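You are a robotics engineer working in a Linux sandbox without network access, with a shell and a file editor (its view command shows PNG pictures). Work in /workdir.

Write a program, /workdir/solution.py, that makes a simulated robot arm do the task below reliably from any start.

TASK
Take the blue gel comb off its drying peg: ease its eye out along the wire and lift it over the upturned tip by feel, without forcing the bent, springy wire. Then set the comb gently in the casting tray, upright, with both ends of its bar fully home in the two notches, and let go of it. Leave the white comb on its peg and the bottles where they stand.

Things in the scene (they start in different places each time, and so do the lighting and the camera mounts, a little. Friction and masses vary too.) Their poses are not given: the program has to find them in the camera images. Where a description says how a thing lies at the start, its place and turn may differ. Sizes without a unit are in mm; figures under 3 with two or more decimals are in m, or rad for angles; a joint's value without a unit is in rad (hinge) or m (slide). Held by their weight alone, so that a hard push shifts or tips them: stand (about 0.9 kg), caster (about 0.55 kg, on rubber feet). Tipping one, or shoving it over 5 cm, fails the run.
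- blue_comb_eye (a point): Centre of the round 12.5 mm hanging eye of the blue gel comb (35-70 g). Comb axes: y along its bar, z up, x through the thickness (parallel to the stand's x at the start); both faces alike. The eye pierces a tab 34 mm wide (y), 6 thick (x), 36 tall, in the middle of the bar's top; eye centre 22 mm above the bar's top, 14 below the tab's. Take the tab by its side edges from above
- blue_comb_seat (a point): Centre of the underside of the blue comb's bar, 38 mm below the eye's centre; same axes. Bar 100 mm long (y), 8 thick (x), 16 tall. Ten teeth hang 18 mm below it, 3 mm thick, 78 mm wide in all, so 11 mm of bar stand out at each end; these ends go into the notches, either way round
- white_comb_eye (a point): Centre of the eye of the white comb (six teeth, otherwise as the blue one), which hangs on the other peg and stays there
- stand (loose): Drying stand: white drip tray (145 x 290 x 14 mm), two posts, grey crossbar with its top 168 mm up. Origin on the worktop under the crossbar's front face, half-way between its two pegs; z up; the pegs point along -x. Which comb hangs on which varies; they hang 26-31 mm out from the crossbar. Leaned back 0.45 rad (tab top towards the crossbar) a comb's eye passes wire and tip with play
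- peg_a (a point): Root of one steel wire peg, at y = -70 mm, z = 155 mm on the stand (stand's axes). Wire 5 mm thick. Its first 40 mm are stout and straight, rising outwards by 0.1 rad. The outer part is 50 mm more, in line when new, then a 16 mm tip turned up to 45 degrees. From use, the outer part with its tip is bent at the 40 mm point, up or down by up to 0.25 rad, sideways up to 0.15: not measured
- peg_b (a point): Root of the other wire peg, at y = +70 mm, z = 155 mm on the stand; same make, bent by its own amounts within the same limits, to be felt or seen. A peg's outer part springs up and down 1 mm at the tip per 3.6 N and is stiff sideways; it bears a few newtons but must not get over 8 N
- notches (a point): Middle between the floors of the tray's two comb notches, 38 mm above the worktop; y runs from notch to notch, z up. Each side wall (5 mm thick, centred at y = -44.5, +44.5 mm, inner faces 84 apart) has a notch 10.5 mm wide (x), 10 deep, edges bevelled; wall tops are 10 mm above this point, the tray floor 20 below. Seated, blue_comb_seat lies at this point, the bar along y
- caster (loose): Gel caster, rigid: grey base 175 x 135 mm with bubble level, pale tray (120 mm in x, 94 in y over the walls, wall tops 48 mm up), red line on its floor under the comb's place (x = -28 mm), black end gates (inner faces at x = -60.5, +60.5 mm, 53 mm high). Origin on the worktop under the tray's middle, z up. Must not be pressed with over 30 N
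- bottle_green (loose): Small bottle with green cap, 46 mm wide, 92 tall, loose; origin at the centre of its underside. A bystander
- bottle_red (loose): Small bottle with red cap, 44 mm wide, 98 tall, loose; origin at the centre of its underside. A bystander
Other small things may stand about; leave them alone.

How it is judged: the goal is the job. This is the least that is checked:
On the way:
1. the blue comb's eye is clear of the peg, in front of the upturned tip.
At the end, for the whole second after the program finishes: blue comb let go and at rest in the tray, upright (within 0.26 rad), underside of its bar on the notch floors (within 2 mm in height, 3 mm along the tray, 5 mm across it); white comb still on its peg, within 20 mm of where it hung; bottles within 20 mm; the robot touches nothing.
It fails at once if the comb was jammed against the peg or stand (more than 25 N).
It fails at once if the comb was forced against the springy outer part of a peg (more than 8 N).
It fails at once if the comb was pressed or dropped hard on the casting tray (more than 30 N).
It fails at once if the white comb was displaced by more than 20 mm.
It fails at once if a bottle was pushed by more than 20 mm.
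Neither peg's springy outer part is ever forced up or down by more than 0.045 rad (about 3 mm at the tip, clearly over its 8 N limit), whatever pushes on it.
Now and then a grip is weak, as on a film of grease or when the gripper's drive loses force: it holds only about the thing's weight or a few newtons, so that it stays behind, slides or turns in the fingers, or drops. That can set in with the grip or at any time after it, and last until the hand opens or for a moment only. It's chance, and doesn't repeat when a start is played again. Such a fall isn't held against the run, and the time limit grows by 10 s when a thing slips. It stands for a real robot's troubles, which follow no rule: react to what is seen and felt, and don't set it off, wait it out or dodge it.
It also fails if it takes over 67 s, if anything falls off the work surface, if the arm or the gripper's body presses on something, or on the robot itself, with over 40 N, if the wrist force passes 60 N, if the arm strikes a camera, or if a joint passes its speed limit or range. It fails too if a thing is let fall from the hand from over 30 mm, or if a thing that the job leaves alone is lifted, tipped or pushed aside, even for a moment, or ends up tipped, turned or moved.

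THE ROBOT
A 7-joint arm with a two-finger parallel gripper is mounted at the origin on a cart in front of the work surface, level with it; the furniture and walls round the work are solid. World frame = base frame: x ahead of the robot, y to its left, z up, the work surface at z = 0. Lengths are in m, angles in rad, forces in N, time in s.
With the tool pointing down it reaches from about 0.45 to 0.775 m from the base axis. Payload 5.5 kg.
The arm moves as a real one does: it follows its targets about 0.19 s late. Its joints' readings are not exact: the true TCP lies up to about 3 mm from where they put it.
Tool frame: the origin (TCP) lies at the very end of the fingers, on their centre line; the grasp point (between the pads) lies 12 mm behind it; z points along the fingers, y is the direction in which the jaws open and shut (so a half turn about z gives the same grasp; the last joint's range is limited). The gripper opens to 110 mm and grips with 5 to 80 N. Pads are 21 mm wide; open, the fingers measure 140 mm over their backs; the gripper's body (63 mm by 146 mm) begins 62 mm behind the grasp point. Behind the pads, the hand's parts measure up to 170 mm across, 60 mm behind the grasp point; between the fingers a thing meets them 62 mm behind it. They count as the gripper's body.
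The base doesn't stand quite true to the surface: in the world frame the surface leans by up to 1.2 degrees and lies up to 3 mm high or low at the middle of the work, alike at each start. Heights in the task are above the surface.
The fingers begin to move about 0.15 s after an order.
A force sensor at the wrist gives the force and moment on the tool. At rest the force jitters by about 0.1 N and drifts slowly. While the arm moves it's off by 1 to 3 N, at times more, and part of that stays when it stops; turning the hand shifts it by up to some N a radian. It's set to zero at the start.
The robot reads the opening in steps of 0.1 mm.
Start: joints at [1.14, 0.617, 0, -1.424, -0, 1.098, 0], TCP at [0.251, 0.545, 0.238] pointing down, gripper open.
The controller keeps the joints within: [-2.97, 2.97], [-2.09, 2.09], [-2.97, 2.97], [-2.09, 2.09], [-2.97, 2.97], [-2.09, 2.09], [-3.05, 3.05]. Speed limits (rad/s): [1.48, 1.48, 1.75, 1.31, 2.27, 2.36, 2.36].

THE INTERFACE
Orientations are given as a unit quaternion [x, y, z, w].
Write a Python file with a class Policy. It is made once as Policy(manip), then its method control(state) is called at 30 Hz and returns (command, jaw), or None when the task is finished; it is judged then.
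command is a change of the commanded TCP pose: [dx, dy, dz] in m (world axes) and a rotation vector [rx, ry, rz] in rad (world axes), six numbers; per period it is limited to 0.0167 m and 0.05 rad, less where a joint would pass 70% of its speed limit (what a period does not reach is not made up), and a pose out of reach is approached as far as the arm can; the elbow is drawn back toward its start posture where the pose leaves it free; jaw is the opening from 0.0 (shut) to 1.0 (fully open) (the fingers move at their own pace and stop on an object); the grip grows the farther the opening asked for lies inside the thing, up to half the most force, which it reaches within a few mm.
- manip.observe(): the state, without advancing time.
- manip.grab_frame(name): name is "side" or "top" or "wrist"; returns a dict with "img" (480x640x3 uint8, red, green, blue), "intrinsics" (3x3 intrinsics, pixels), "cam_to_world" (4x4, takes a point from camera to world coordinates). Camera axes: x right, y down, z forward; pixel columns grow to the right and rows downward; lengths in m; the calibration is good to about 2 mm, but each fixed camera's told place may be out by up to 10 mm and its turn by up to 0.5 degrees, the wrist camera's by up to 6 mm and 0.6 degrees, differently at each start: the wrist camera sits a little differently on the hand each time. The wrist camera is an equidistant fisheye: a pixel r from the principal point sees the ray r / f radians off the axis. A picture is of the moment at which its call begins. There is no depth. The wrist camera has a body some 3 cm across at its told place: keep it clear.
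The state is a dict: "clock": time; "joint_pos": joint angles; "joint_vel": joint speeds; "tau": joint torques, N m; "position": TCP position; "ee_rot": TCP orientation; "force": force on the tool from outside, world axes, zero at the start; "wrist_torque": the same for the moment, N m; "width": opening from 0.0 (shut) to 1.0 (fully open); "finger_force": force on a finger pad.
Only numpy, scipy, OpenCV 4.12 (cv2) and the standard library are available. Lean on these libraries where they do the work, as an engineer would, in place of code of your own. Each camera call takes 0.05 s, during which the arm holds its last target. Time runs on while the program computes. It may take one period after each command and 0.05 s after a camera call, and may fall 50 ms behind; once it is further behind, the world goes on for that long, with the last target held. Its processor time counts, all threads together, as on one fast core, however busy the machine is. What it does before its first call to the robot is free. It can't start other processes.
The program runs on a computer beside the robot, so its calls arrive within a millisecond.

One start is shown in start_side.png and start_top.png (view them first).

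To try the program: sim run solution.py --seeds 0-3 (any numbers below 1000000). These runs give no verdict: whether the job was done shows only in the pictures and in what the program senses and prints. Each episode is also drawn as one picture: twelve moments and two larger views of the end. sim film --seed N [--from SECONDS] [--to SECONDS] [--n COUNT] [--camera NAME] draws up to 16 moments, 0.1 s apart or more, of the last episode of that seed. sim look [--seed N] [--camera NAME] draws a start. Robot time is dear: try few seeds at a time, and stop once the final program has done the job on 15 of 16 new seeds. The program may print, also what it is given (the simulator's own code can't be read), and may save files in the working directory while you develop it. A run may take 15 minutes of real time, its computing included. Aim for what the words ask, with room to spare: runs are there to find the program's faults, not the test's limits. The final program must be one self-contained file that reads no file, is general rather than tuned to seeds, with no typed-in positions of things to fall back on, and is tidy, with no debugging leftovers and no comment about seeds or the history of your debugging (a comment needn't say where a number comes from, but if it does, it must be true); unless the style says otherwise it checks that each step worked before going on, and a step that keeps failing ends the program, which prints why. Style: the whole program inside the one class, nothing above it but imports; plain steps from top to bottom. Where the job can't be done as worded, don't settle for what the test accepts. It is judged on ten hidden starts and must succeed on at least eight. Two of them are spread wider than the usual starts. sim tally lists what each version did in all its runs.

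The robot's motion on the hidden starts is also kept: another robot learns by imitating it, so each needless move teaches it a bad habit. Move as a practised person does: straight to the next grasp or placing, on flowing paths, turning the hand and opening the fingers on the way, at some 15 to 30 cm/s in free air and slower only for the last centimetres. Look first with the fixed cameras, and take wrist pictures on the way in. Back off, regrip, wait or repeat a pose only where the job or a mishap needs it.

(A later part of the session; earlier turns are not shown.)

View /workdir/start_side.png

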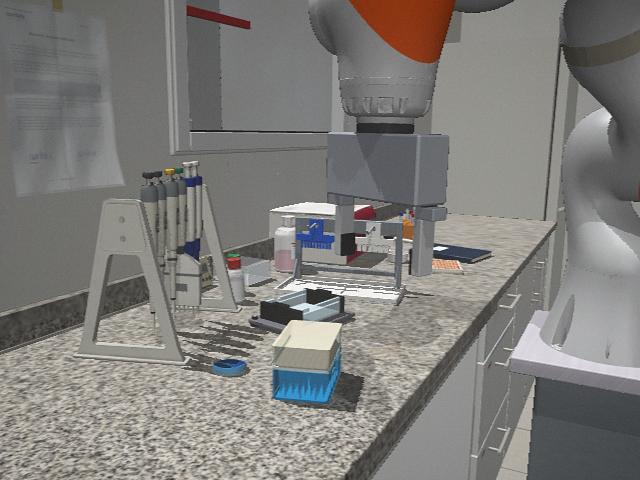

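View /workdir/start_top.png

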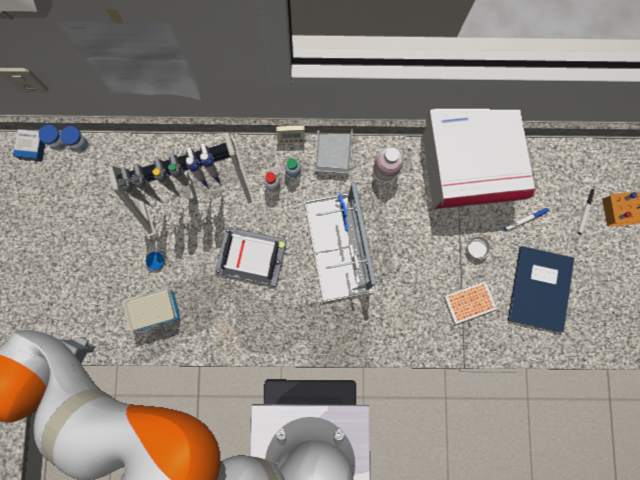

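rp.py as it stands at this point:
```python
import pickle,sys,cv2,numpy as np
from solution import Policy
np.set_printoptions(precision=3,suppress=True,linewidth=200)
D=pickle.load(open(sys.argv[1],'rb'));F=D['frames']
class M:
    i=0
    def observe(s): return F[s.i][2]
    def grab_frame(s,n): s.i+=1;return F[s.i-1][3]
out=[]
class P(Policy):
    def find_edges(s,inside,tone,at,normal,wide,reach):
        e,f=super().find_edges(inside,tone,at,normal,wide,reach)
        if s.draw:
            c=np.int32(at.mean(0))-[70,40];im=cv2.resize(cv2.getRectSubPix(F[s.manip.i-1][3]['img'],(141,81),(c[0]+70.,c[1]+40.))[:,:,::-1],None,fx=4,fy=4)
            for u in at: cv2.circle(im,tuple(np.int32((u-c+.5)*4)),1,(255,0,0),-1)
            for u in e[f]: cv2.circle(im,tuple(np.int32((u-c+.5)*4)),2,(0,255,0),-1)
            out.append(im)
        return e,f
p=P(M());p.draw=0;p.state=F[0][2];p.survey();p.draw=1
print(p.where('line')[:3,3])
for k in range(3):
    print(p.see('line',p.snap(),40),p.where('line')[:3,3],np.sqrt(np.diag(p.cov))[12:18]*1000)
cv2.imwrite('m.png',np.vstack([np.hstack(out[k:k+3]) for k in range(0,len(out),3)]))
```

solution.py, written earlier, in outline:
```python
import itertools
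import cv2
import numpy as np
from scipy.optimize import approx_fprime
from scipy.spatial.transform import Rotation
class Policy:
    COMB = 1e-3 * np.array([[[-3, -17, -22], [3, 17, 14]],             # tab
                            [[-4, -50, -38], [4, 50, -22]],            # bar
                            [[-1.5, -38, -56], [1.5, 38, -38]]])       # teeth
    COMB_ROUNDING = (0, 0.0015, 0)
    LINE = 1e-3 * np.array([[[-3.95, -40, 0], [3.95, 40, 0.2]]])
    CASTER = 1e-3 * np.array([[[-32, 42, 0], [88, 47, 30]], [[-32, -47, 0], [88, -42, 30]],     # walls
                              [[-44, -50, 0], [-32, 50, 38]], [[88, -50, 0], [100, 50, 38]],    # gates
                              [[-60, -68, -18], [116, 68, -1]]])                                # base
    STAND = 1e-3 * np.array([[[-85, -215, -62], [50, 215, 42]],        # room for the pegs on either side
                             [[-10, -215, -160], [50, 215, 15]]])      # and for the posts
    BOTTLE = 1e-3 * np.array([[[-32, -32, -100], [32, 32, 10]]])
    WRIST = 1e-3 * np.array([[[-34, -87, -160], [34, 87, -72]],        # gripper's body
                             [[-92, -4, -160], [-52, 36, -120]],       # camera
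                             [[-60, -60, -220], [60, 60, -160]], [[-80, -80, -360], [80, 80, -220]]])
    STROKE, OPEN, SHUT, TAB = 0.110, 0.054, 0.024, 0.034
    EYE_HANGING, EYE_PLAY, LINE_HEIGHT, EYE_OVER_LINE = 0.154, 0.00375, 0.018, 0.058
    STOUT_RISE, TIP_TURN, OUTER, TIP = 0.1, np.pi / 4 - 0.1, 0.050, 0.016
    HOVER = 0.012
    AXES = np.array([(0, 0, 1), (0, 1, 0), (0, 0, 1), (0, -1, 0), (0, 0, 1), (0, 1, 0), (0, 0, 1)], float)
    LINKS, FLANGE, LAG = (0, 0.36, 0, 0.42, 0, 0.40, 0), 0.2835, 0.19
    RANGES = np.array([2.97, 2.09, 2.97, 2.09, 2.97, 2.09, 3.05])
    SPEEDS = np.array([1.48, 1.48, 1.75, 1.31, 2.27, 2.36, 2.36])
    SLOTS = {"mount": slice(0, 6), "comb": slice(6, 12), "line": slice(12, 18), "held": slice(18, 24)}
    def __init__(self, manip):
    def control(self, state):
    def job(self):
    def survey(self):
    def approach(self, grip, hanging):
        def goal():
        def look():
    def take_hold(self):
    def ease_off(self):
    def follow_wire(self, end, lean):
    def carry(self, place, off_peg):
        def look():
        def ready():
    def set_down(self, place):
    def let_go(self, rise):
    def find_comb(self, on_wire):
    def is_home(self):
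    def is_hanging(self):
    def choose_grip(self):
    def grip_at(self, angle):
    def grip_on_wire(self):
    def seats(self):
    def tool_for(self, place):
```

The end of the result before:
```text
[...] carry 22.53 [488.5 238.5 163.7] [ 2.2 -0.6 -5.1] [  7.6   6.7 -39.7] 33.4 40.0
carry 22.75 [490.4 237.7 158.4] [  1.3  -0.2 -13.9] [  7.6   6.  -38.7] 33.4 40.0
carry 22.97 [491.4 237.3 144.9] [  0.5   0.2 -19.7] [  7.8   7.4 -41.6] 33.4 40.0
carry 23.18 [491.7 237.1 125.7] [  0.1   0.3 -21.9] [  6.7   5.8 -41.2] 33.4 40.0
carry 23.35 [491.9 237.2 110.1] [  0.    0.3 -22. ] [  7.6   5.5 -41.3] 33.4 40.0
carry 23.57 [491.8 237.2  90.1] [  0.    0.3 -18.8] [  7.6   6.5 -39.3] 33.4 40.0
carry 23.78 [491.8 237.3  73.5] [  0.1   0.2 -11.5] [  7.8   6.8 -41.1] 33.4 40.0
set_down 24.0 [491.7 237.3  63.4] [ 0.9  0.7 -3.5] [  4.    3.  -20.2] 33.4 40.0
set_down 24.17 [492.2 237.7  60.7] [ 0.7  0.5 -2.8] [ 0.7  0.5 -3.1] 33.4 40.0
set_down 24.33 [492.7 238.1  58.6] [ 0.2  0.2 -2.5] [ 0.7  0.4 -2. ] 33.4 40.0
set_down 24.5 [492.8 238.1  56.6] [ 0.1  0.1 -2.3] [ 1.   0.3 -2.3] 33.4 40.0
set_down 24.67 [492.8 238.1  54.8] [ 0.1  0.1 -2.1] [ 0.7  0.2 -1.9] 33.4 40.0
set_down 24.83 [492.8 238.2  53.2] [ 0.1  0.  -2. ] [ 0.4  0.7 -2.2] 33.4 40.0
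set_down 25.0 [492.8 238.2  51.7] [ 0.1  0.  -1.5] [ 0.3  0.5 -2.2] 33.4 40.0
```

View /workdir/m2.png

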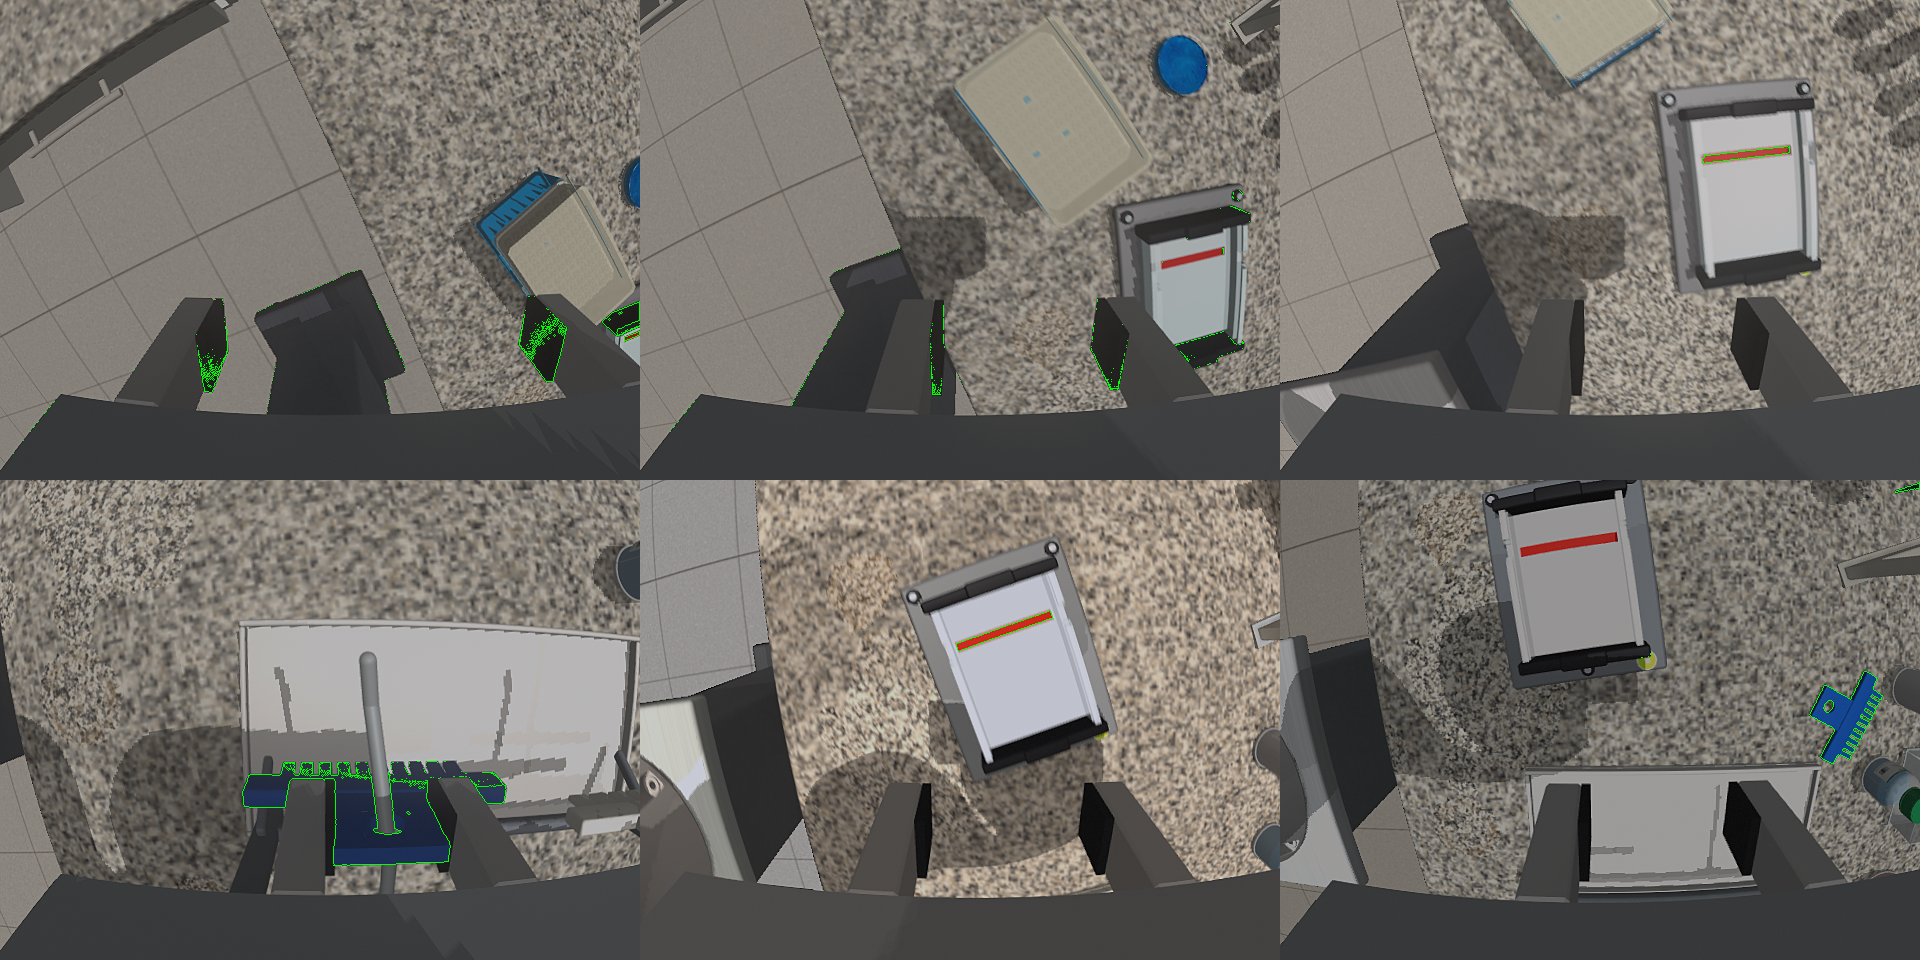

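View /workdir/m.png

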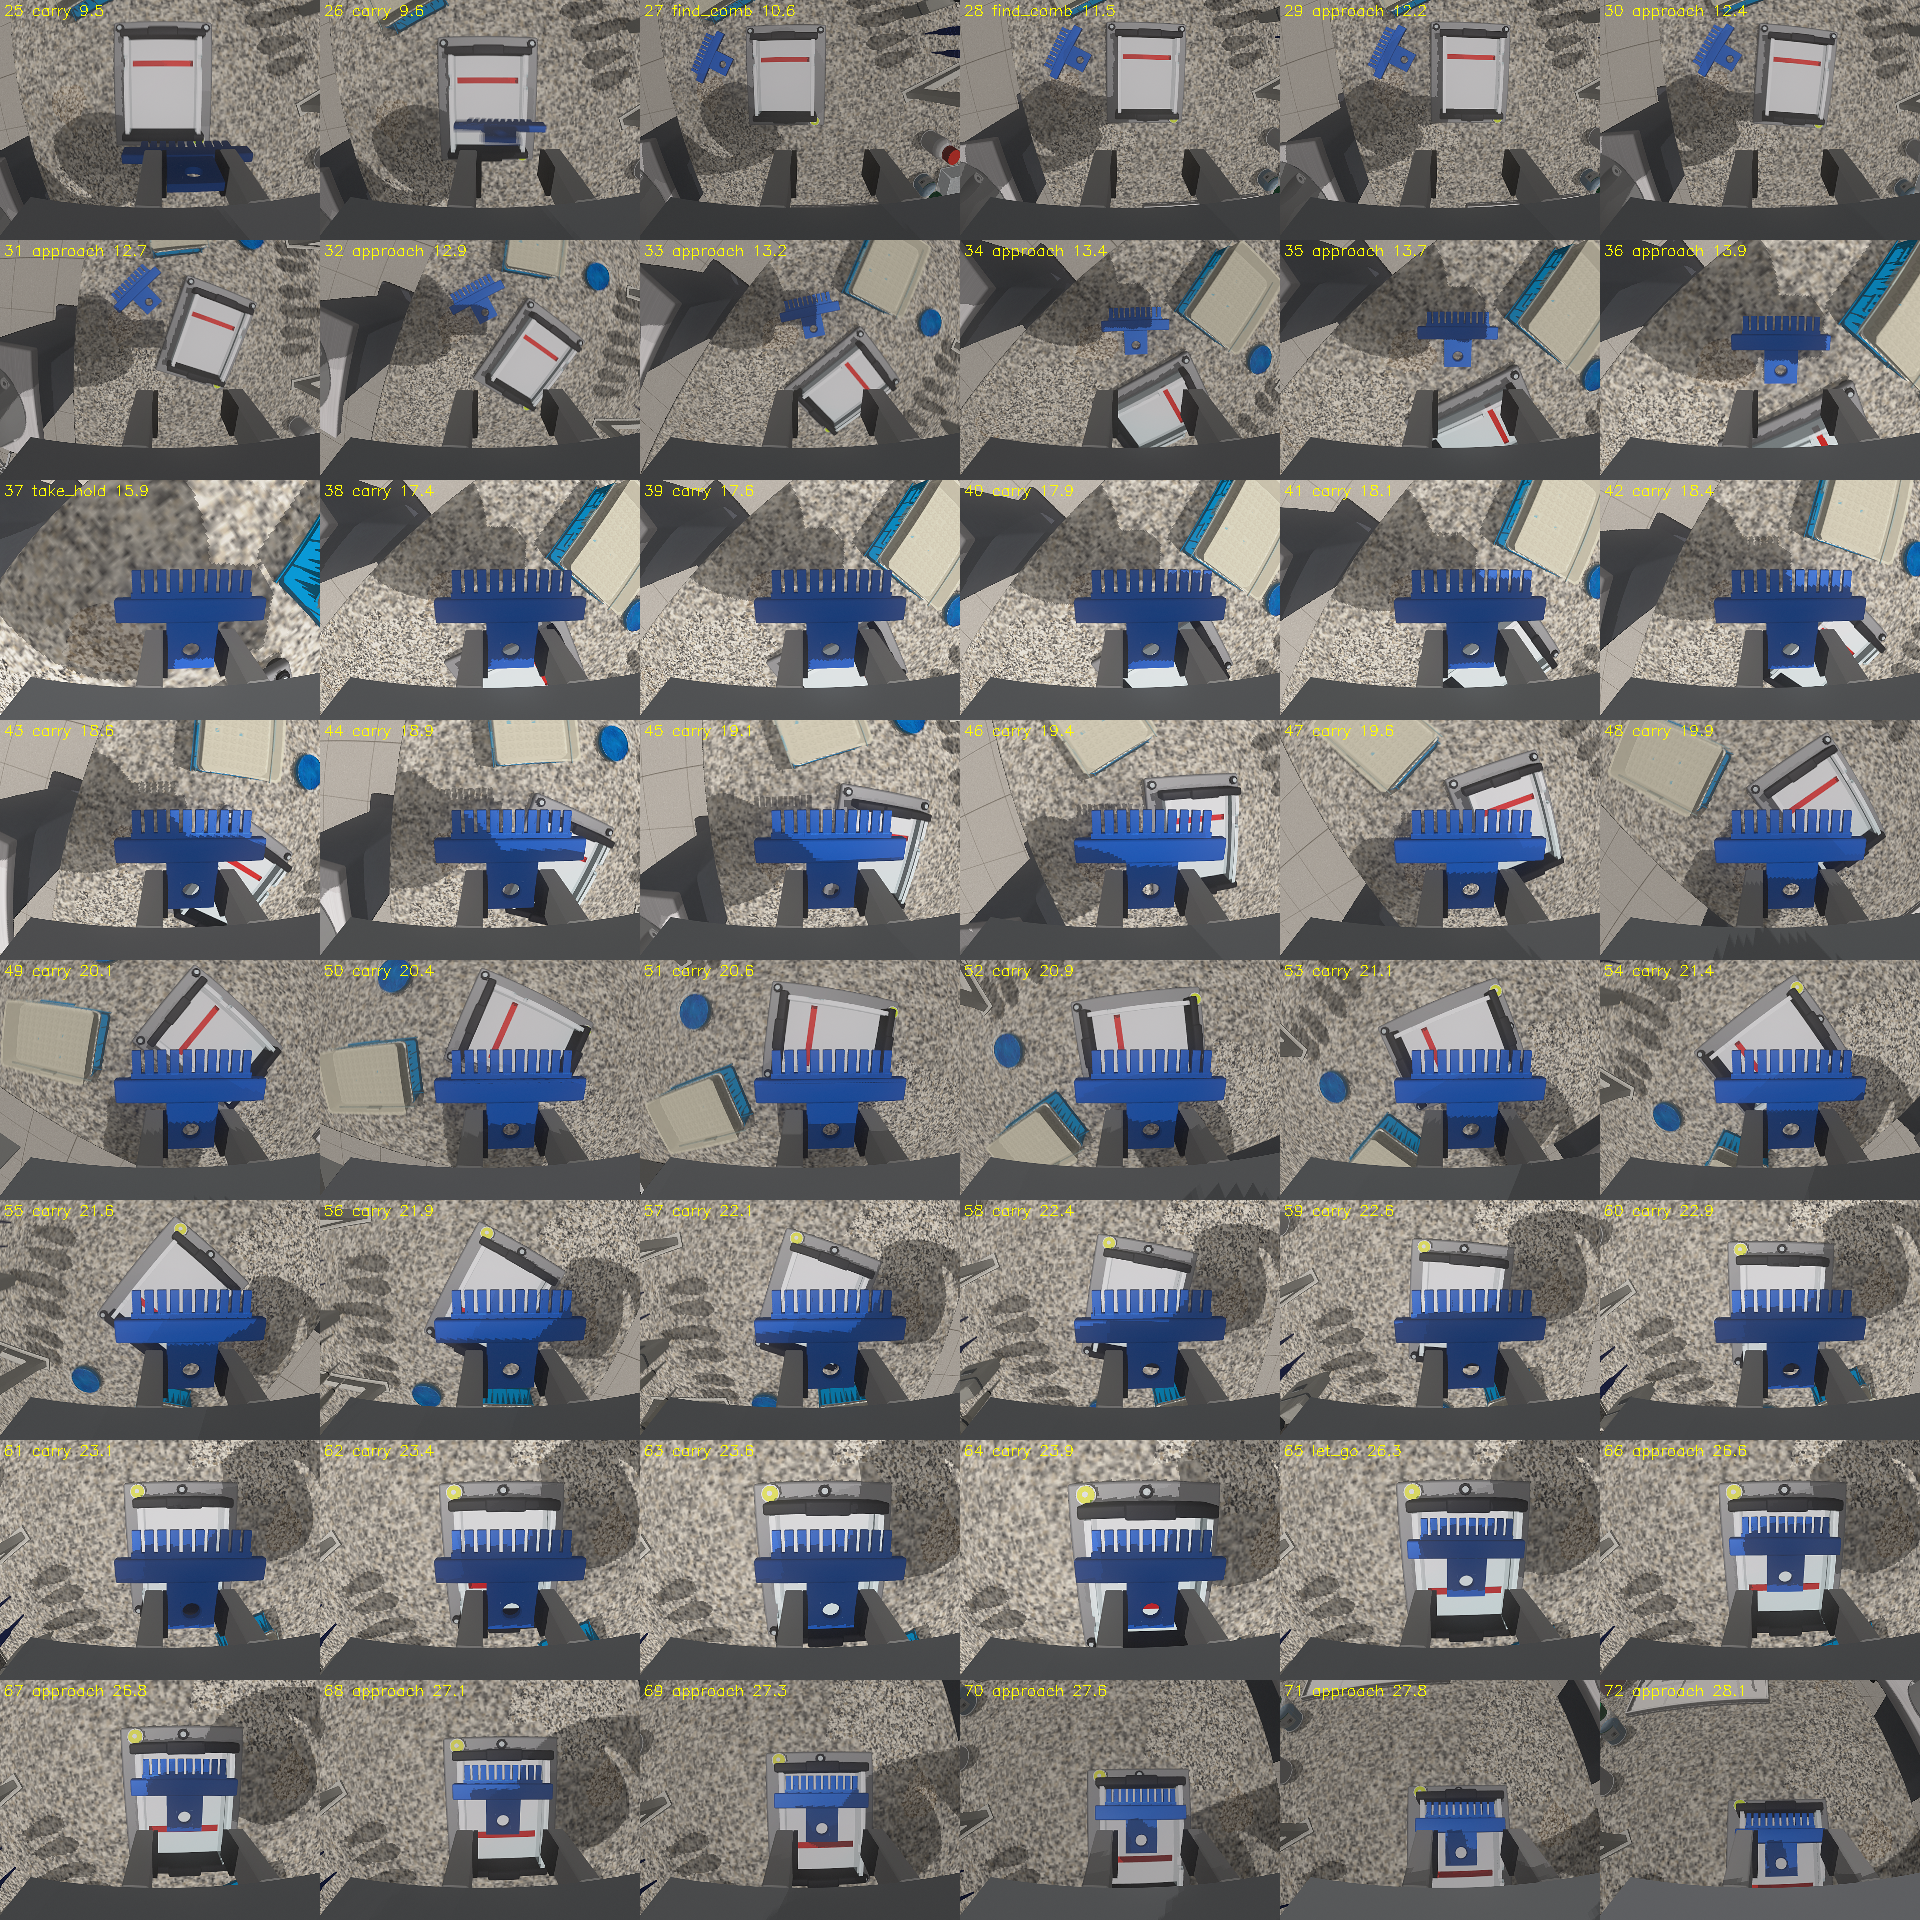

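```bash
cd /workdir; mkdir -p wr; for s in $(seq 0 59); do p=$(sim look --seed $s --camera wrist | awk '{print $2}'); mv $p wr/$s.png; done
cat > rp.py <<'E'
import pickle,sys,cv2,numpy as np,glob
from solution import Policy
from scipy.spatial.transform import Rotation as Ro
np.set_printoptions(precision=3,suppress=True,linewidth=200)
for fn in sys.argv[1:]:
  D=pickle.load(open(fn,'rb'));F=D['frames']
  class M:
    i=0
    def observe(s): return F[s.i][2]
    def grab_frame(s,n): s.i+=1;return F[s.i-1][3]
  p=Policy(M());p.state=F[0][2];p.survey();print(fn,p.quality,p.x[:6]*1000,p.where('line')[:3,3])
  while F[p.manip.i][2]['clock']<4.7:
    f=p.snap()
    if p.in_view('comb'): o=p.see('comb',f,44);print('  comb',o,round(p.quality,2),p.where('comb')[:3,3]*1000,p.x[:6]*1000)
    else:
        a=p.see('pads',f,4),round(p.quality,2);o=p.see('line',f,40);print('  pads',*a,'line',o,round(p.quality,2),p.where('line')[:3,3]*1000,p.x[15:18],p.x[:6]*1000)
E
python3 rp.py d/r15225052.pkl d/r15121756.pkl d/r15028864.pkl
python3 - <<'E'
import cv2,numpy as np
ims=[cv2.imread(f'/workdir/wr/{s}.png') for s in range(60)]
cv2.imwrite('/workdir/m.png',np.vstack([np.hstack([np.hstack([i[280:470:1,170:250],i[280:470,490:600]]) for i in ims[k:k+10]]) for k in range(0,60,10)]))
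E
```

View /workdir/m.png

```text
d/r15225052.pkl 1.0 [-1.387 -1.322  2.6    0.333 -3.197 -4.833] [0.458 0.188 0.018]
  pads True 0.94 line False 0.23 [458.414 187.907  18.   ] [0. 0. 0.] [-1.214 -1.296  2.479  1.826 -3.045 -4.828]
  pads True 1.0 line False 0.22 [458.414 187.907  18.   ] [0. 0. 0.] [-1.121 -1.309  2.414  2.655 -3.098 -4.747]
  pads True 1.0 line False 0.22 [458.414 187.907  18.   ] [0. 0. 0.] [-1.038 -1.319  2.354  3.381 -3.16  -4.703]
  comb True 0.82 [ 516.969 -176.689  149.137] [-1.051 -1.319  2.361  3.272 -3.164 -4.7  ]
  comb True 0.78 [ 516.861 -176.101  149.232] [-0.767 -1.333  2.187  5.594 -3.274 -4.78 ]
  comb True 0.9 [ 516.758 -175.591  149.042] [-0.365 -1.351  1.941  8.884 -3.411 -4.856]
  comb True 0.9 [ 516.727 -175.634  148.927] [-0.353 -1.363  1.932  8.987 -3.495 -4.856]
  comb True 0.9 [ 516.723 -175.752  149.041] [-0.487 -1.367  2.011  7.893 -3.521 -4.838]
d/r15121756.pkl 0.5441176470588235 [-0.245  3.248  3.128 -2.549 -0.837  1.137] [0.506 0.275 0.018]
  pads False 0.19 line True 1.0 [501.653 264.544  10.766] [-0.001  0.01   0.001] [-0.363  3.394  3.235 -3.691  0.052  0.917]
  pads False 0 line True 0.82 [499.333 266.768  13.804] [0.001 0.021 0.001] [-0.232  3.166  3.096 -2.386 -1.377  1.155]
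  pads False 0.24 line True 0.51 [498.341 267.177  15.022] [0.003 0.026 0.002] [-0.376  3.087  3.166 -3.499 -1.825  1.355]
  comb True 0.64 [ 514.35  -138.02   148.742] [-0.404  3.073  3.178 -3.72  -1.904  1.379]
  comb True 0.7 [ 514.295 -137.951  149.902] [-0.35   3.003  3.128 -3.186 -2.324  1.509]
  comb True 0.72 [ 514.204 -137.138  149.739] [ 0.38   2.785  2.619  3.216 -3.669  1.819]
  comb True 0.66 [ 514.154 -137.143  149.672] [ 0.407  2.71   2.582  3.513 -4.142  1.893]
  comb True 0.73 [ 514.095 -137.499  149.675] [ 0.035  2.692  2.808  0.361 -4.266  1.852]
d/r15028864.pkl 0.9705882352941176 [-4.333  1.547  0.53   0.776 -3.114 -3.943] [0.495 0.191 0.018]
  pads True 0.94 line True 0.88 [488.225 182.406  13.293] [ 0.003  0.012 -0.007] [-4.426  1.53   0.552  0.081 -3.218 -3.914]
  pads True 0.99 line True 0.55 [487.97  182.494  13.683] [ 0.     0.017 -0.008] [-4.456  1.514  0.556 -0.082 -3.281 -3.68 ]
  pads True 1.0 line True 0.55 [487.72  182.588  14.829] [ 0.001  0.018 -0.007] [-4.605  1.516  0.638 -1.235 -3.241 -3.523]
  comb True 0.84 [ 654.004 -126.291  149.534] [-4.617  1.514  0.644 -1.331 -3.251 -3.525]
  comb True 0.85 [ 653.969 -126.402  149.659] [-4.522  1.484  0.578 -0.548 -3.448 -3.487]
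  comb True 0.83 [ 653.933 -125.682  149.519] [-3.983  1.41   0.226  3.81  -3.974 -3.575]
  comb True 0.85 [ 653.69  -125.263  149.453] [-3.679  1.303  0.01   6.337 -4.677 -3.493]
  comb True 0.86 [ 653.541 -125.311  149.561] [-3.779  1.267  0.062  5.546 -4.93  -3.509]
```

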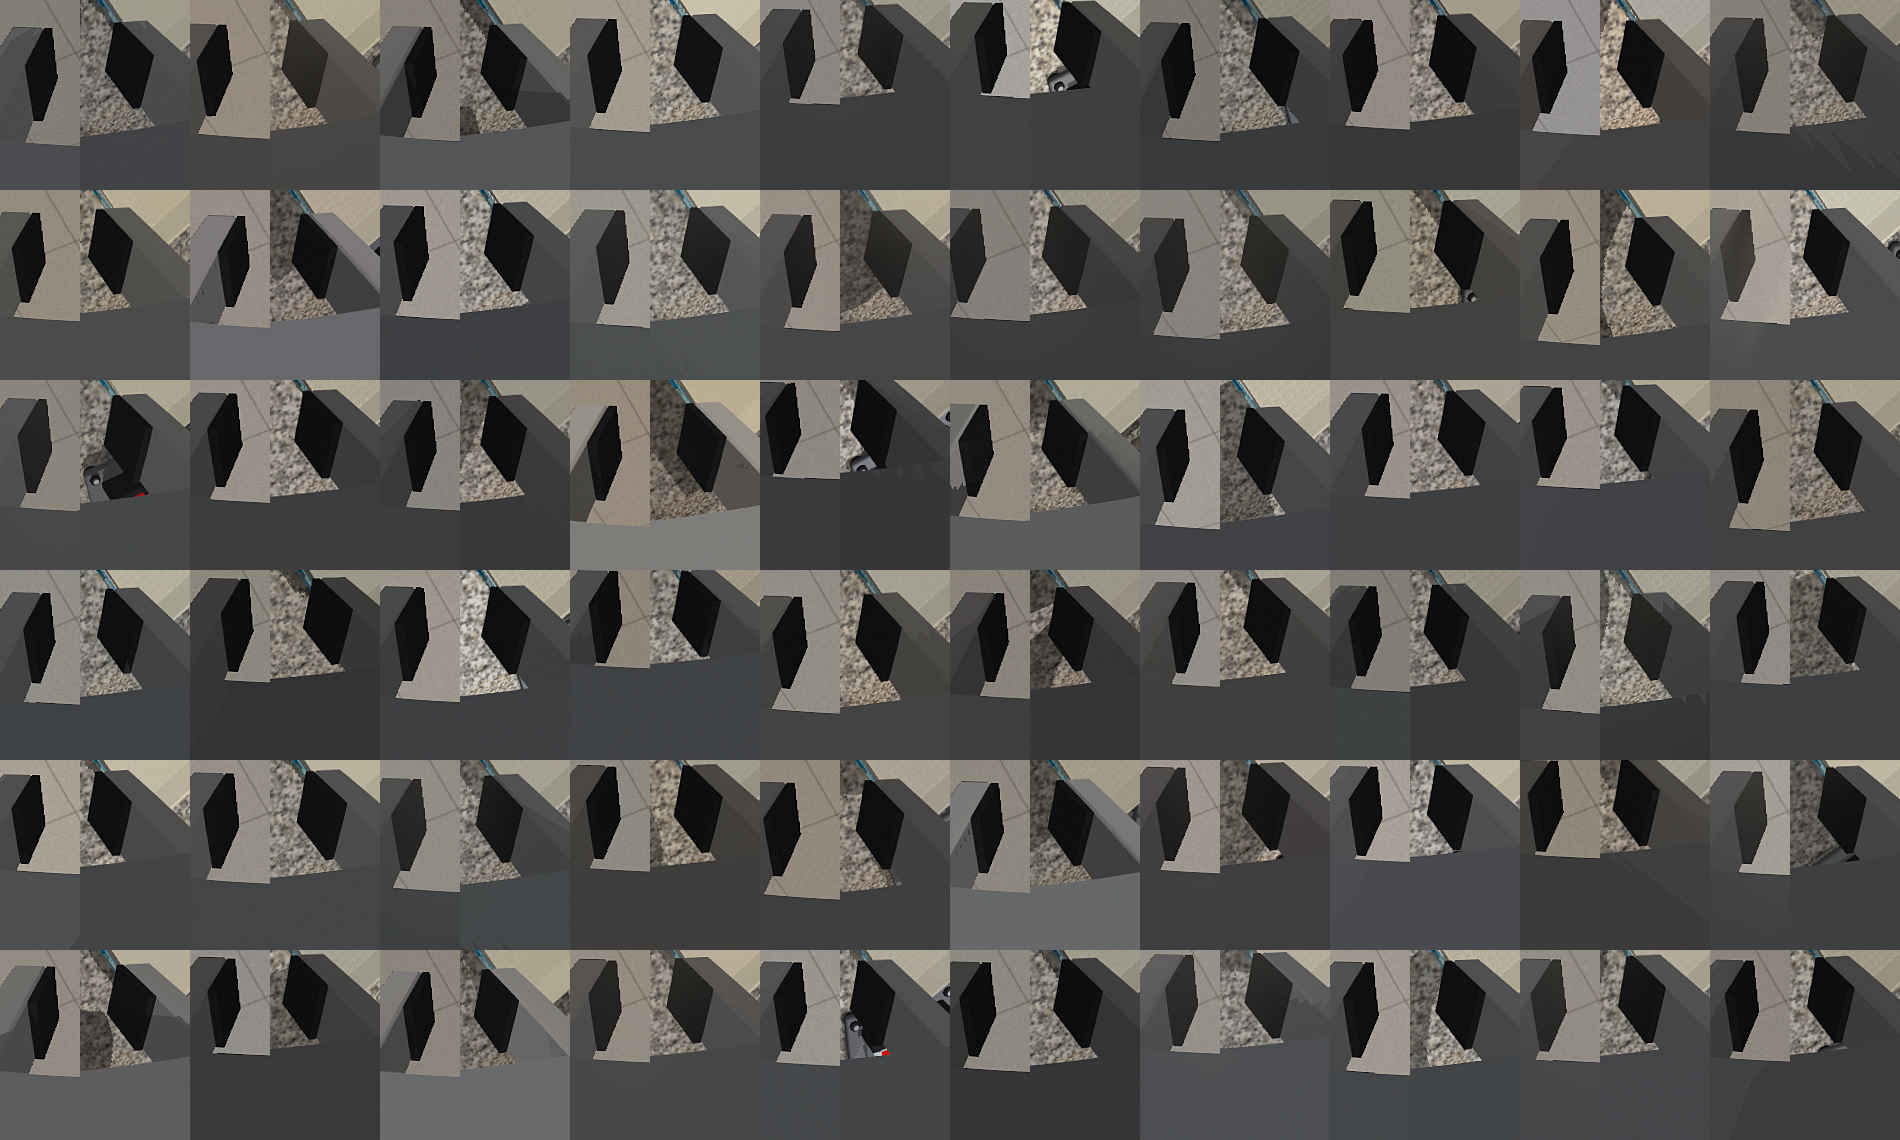

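```bash
cd /workdir; cat > lag.py <<'E'
import pickle,sys,cv2,numpy as np,glob
from solution import Policy
np.set_printoptions(precision=2,suppress=True,linewidth=200)
rows=[]
for fn in ['r15225052','r15121756','r15028864','r15016756','r14467161','r15075614','r14466166']:
  D=pickle.load(open(f'd/{fn}.pkl','rb'));F=D['frames'];w=D['w']
  p=Policy(None);p.x=w['x'];p.anchor=w['anchor'];p.K=w['K']
  L=[a for a in D['sees'] if a[2]=='line' and a[3] and a[1]=='carry' and a[0]<12]
  if not L: continue
  line=L[-1][6];row=[]
  for i in (2,3,4):
    p.state=F[i][2];v=p.arm(p.state['joint_pos'])[1]@p.state['joint_vel']
    T=np.linalg.inv(p.tool()@p.where('mount'))@line;c=p.project(T[:3,3]);im=F[i][3]['img'].astype(np.float32)
    cr=cv2.getRectSubPix(im,(101,41),c);prof=(cr[:,45:56,0]-cr[:,45:56,1]).mean(1);prof=np.maximum(prof-np.median(prof),0);prof[prof<8]=0
    off=(prof@np.arange(-20,21))/prof.sum()*np.linalg.norm(T[:3,3])/p.K[0,0]
    print(fn,i,v[:3],'offset mm',round(off*1000,2),'lag ms',round(off/abs(v[1])*1000,1),prof[10:31].astype(int))
    row.append(cv2.resize(cr[:,:,::-1].astype(np.uint8),None,fx=5,fy=5,interpolation=cv2.INTER_NEAREST))
  rows.append(np.hstack(row))
cv2.imwrite('m.png',np.vstack(rows))
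E
python3 lag.py
```

View /workdir/m.png

```text
r15225052 2 [ 0.1  -0.28 -0.  ] offset mm 2.12 lag ms 7.6 [  0   0   0   0   0   0  12  32  60  87 109 124 128 127 125 114  91  64  37  16   0]
r15225052 3 [ 0.1 -0.3 -0. ] offset mm 2.37 lag ms 7.8 [  0   0   0   0   0   0  17  42  79 115 143 162 166 166 167 164 146 116  76  39  17]
r15225052 4 [ 0.09 -0.3   0.  ] offset mm 2.19 lag ms 7.2 [  0   0   0   0   0   0  16  39  78 113 138 149 150 149 151 146 125  92  55  25   8]
r15121756 2 [ 0.11 -0.24 -0.01] offset mm 1.82 lag ms 7.7 [  0   0   0   0   0   0   0  14  58 100 121 119 118 119 117  90  47  12   0   0   0]
r15121756 3 [ 0.13 -0.29 -0.01] offset mm 2.21 lag ms 7.5 [  0   0   0   0   0   0   0  14  46  86 111 116 114 114 116 113  86  44  13   0   0]
r15121756 4 [ 0.12 -0.31 -0.  ] offset mm 2.21 lag ms 7.2 [  0   0   0   0   0   0   0  24  55  94 117 120 118 117 118 119 101  65  32  10   0]
r15028864 2 [ 0.16 -0.26 -0.  ] offset mm -0.01 lag ms -0.0 [  0   0   0   0  10  41  93 141 158 158 156 158 156 136  92  43  11   0   0   0   0]
r15028864 3 [ 0.16 -0.28 -0.  ] offset mm 0.23 lag ms 0.8 [  0   0   0   0  12  39  82 128 151 149 148 148 149 146 114  63  26   0   0   0   0]
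r15028864 4 [ 0.17 -0.28  0.  ] offset mm 0.2 lag ms 0.7 [  0   0   0   0  12  37  81 121 137 137 136 136 138 131 104  60  23   0   0   0   0]
r15016756 2 [ 0.12 -0.26 -0.01] offset mm -0.37 lag ms -1.4 [  0   0   0   0   0  38  79 118 148 154 151 152 147 122  83  44  10   0   0   0   0]
r15016756 3 [ 0.13 -0.3  -0.  ] offset mm 0.06 lag ms 0.2 [  0   0   0   0   0  54 109 149 157 154 153 153 155 155 112  58   8   0   0   0   0]
r15016756 4 [ 0.12 -0.31 -0.  ] offset mm -0.13 lag ms -0.4 [  0   0   0   0  15  84 142 154 151 150 149 149 150 153 130  63   0   0   0   0   0]
r14467161 2 [ 0.15 -0.25 -0.  ] offset mm -0.5 lag ms -2.0 [ 0  0  0  0  0 34 83 95 91 91 91 91 96 72 30  0  0  0  0  0  0]
r14467161 3 [ 0.17 -0.28  0.  ] offset mm -0.29 lag ms -1.0 [  0   0   0   0   0  72 176 162 159 159 159 159 162 158 107  23   0   0   0   0   0]
r14467161 4 [ 0.17 -0.28  0.  ] offset mm -0.21 lag ms -0.8 [  0   0   0   0  17  91 150 159 155 154 153 153 154 162 141  36   0   0   0   0   0]
r15075614 2 [ 0.14 -0.26 -0.  ] offset mm 0.11 lag ms 0.4 [  0   0   0   0  15  44  75  97 102 101 100 101 102 100  83  53  23   0   0   0   0]
r15075614 3 [ 0.16 -0.27  0.  ] offset mm 0.21 lag ms 0.8 [  0   0   0   0  20  66 109 131 134 132 132 132 133 136 129  86  49   0   0   0   0]
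r15075614 4 [ 0.15 -0.26  0.  ] offset mm 0.2 lag ms 0.7 [  0   0   0   0  11  55  99 125 126 124 124 124 124 128 118  76  33   0   0   0   0]
r14466166 2 [ 0.11 -0.26 -0.  ] offset mm 0.0 lag ms 0.0 [  0   0   0   0  10  53 115 172 199 196 194 196 194 169 115  55  13   0   0   0   0]
r14466166 3 [ 0.11 -0.3  -0.  ] offset mm -0.1 lag ms -0.3 [ 0  0  0  0  0 33 76 96 94 93 93 93 94 88 64 27  0  0  0  0  0]
r14466166 4 [ 0.09 -0.31  0.  ] offset mm -0.28 lag ms -0.9 [  0   0   0   0  30 104 164 180 178 177 177 177 180 182 137  39   0   0   0   0   0]
```

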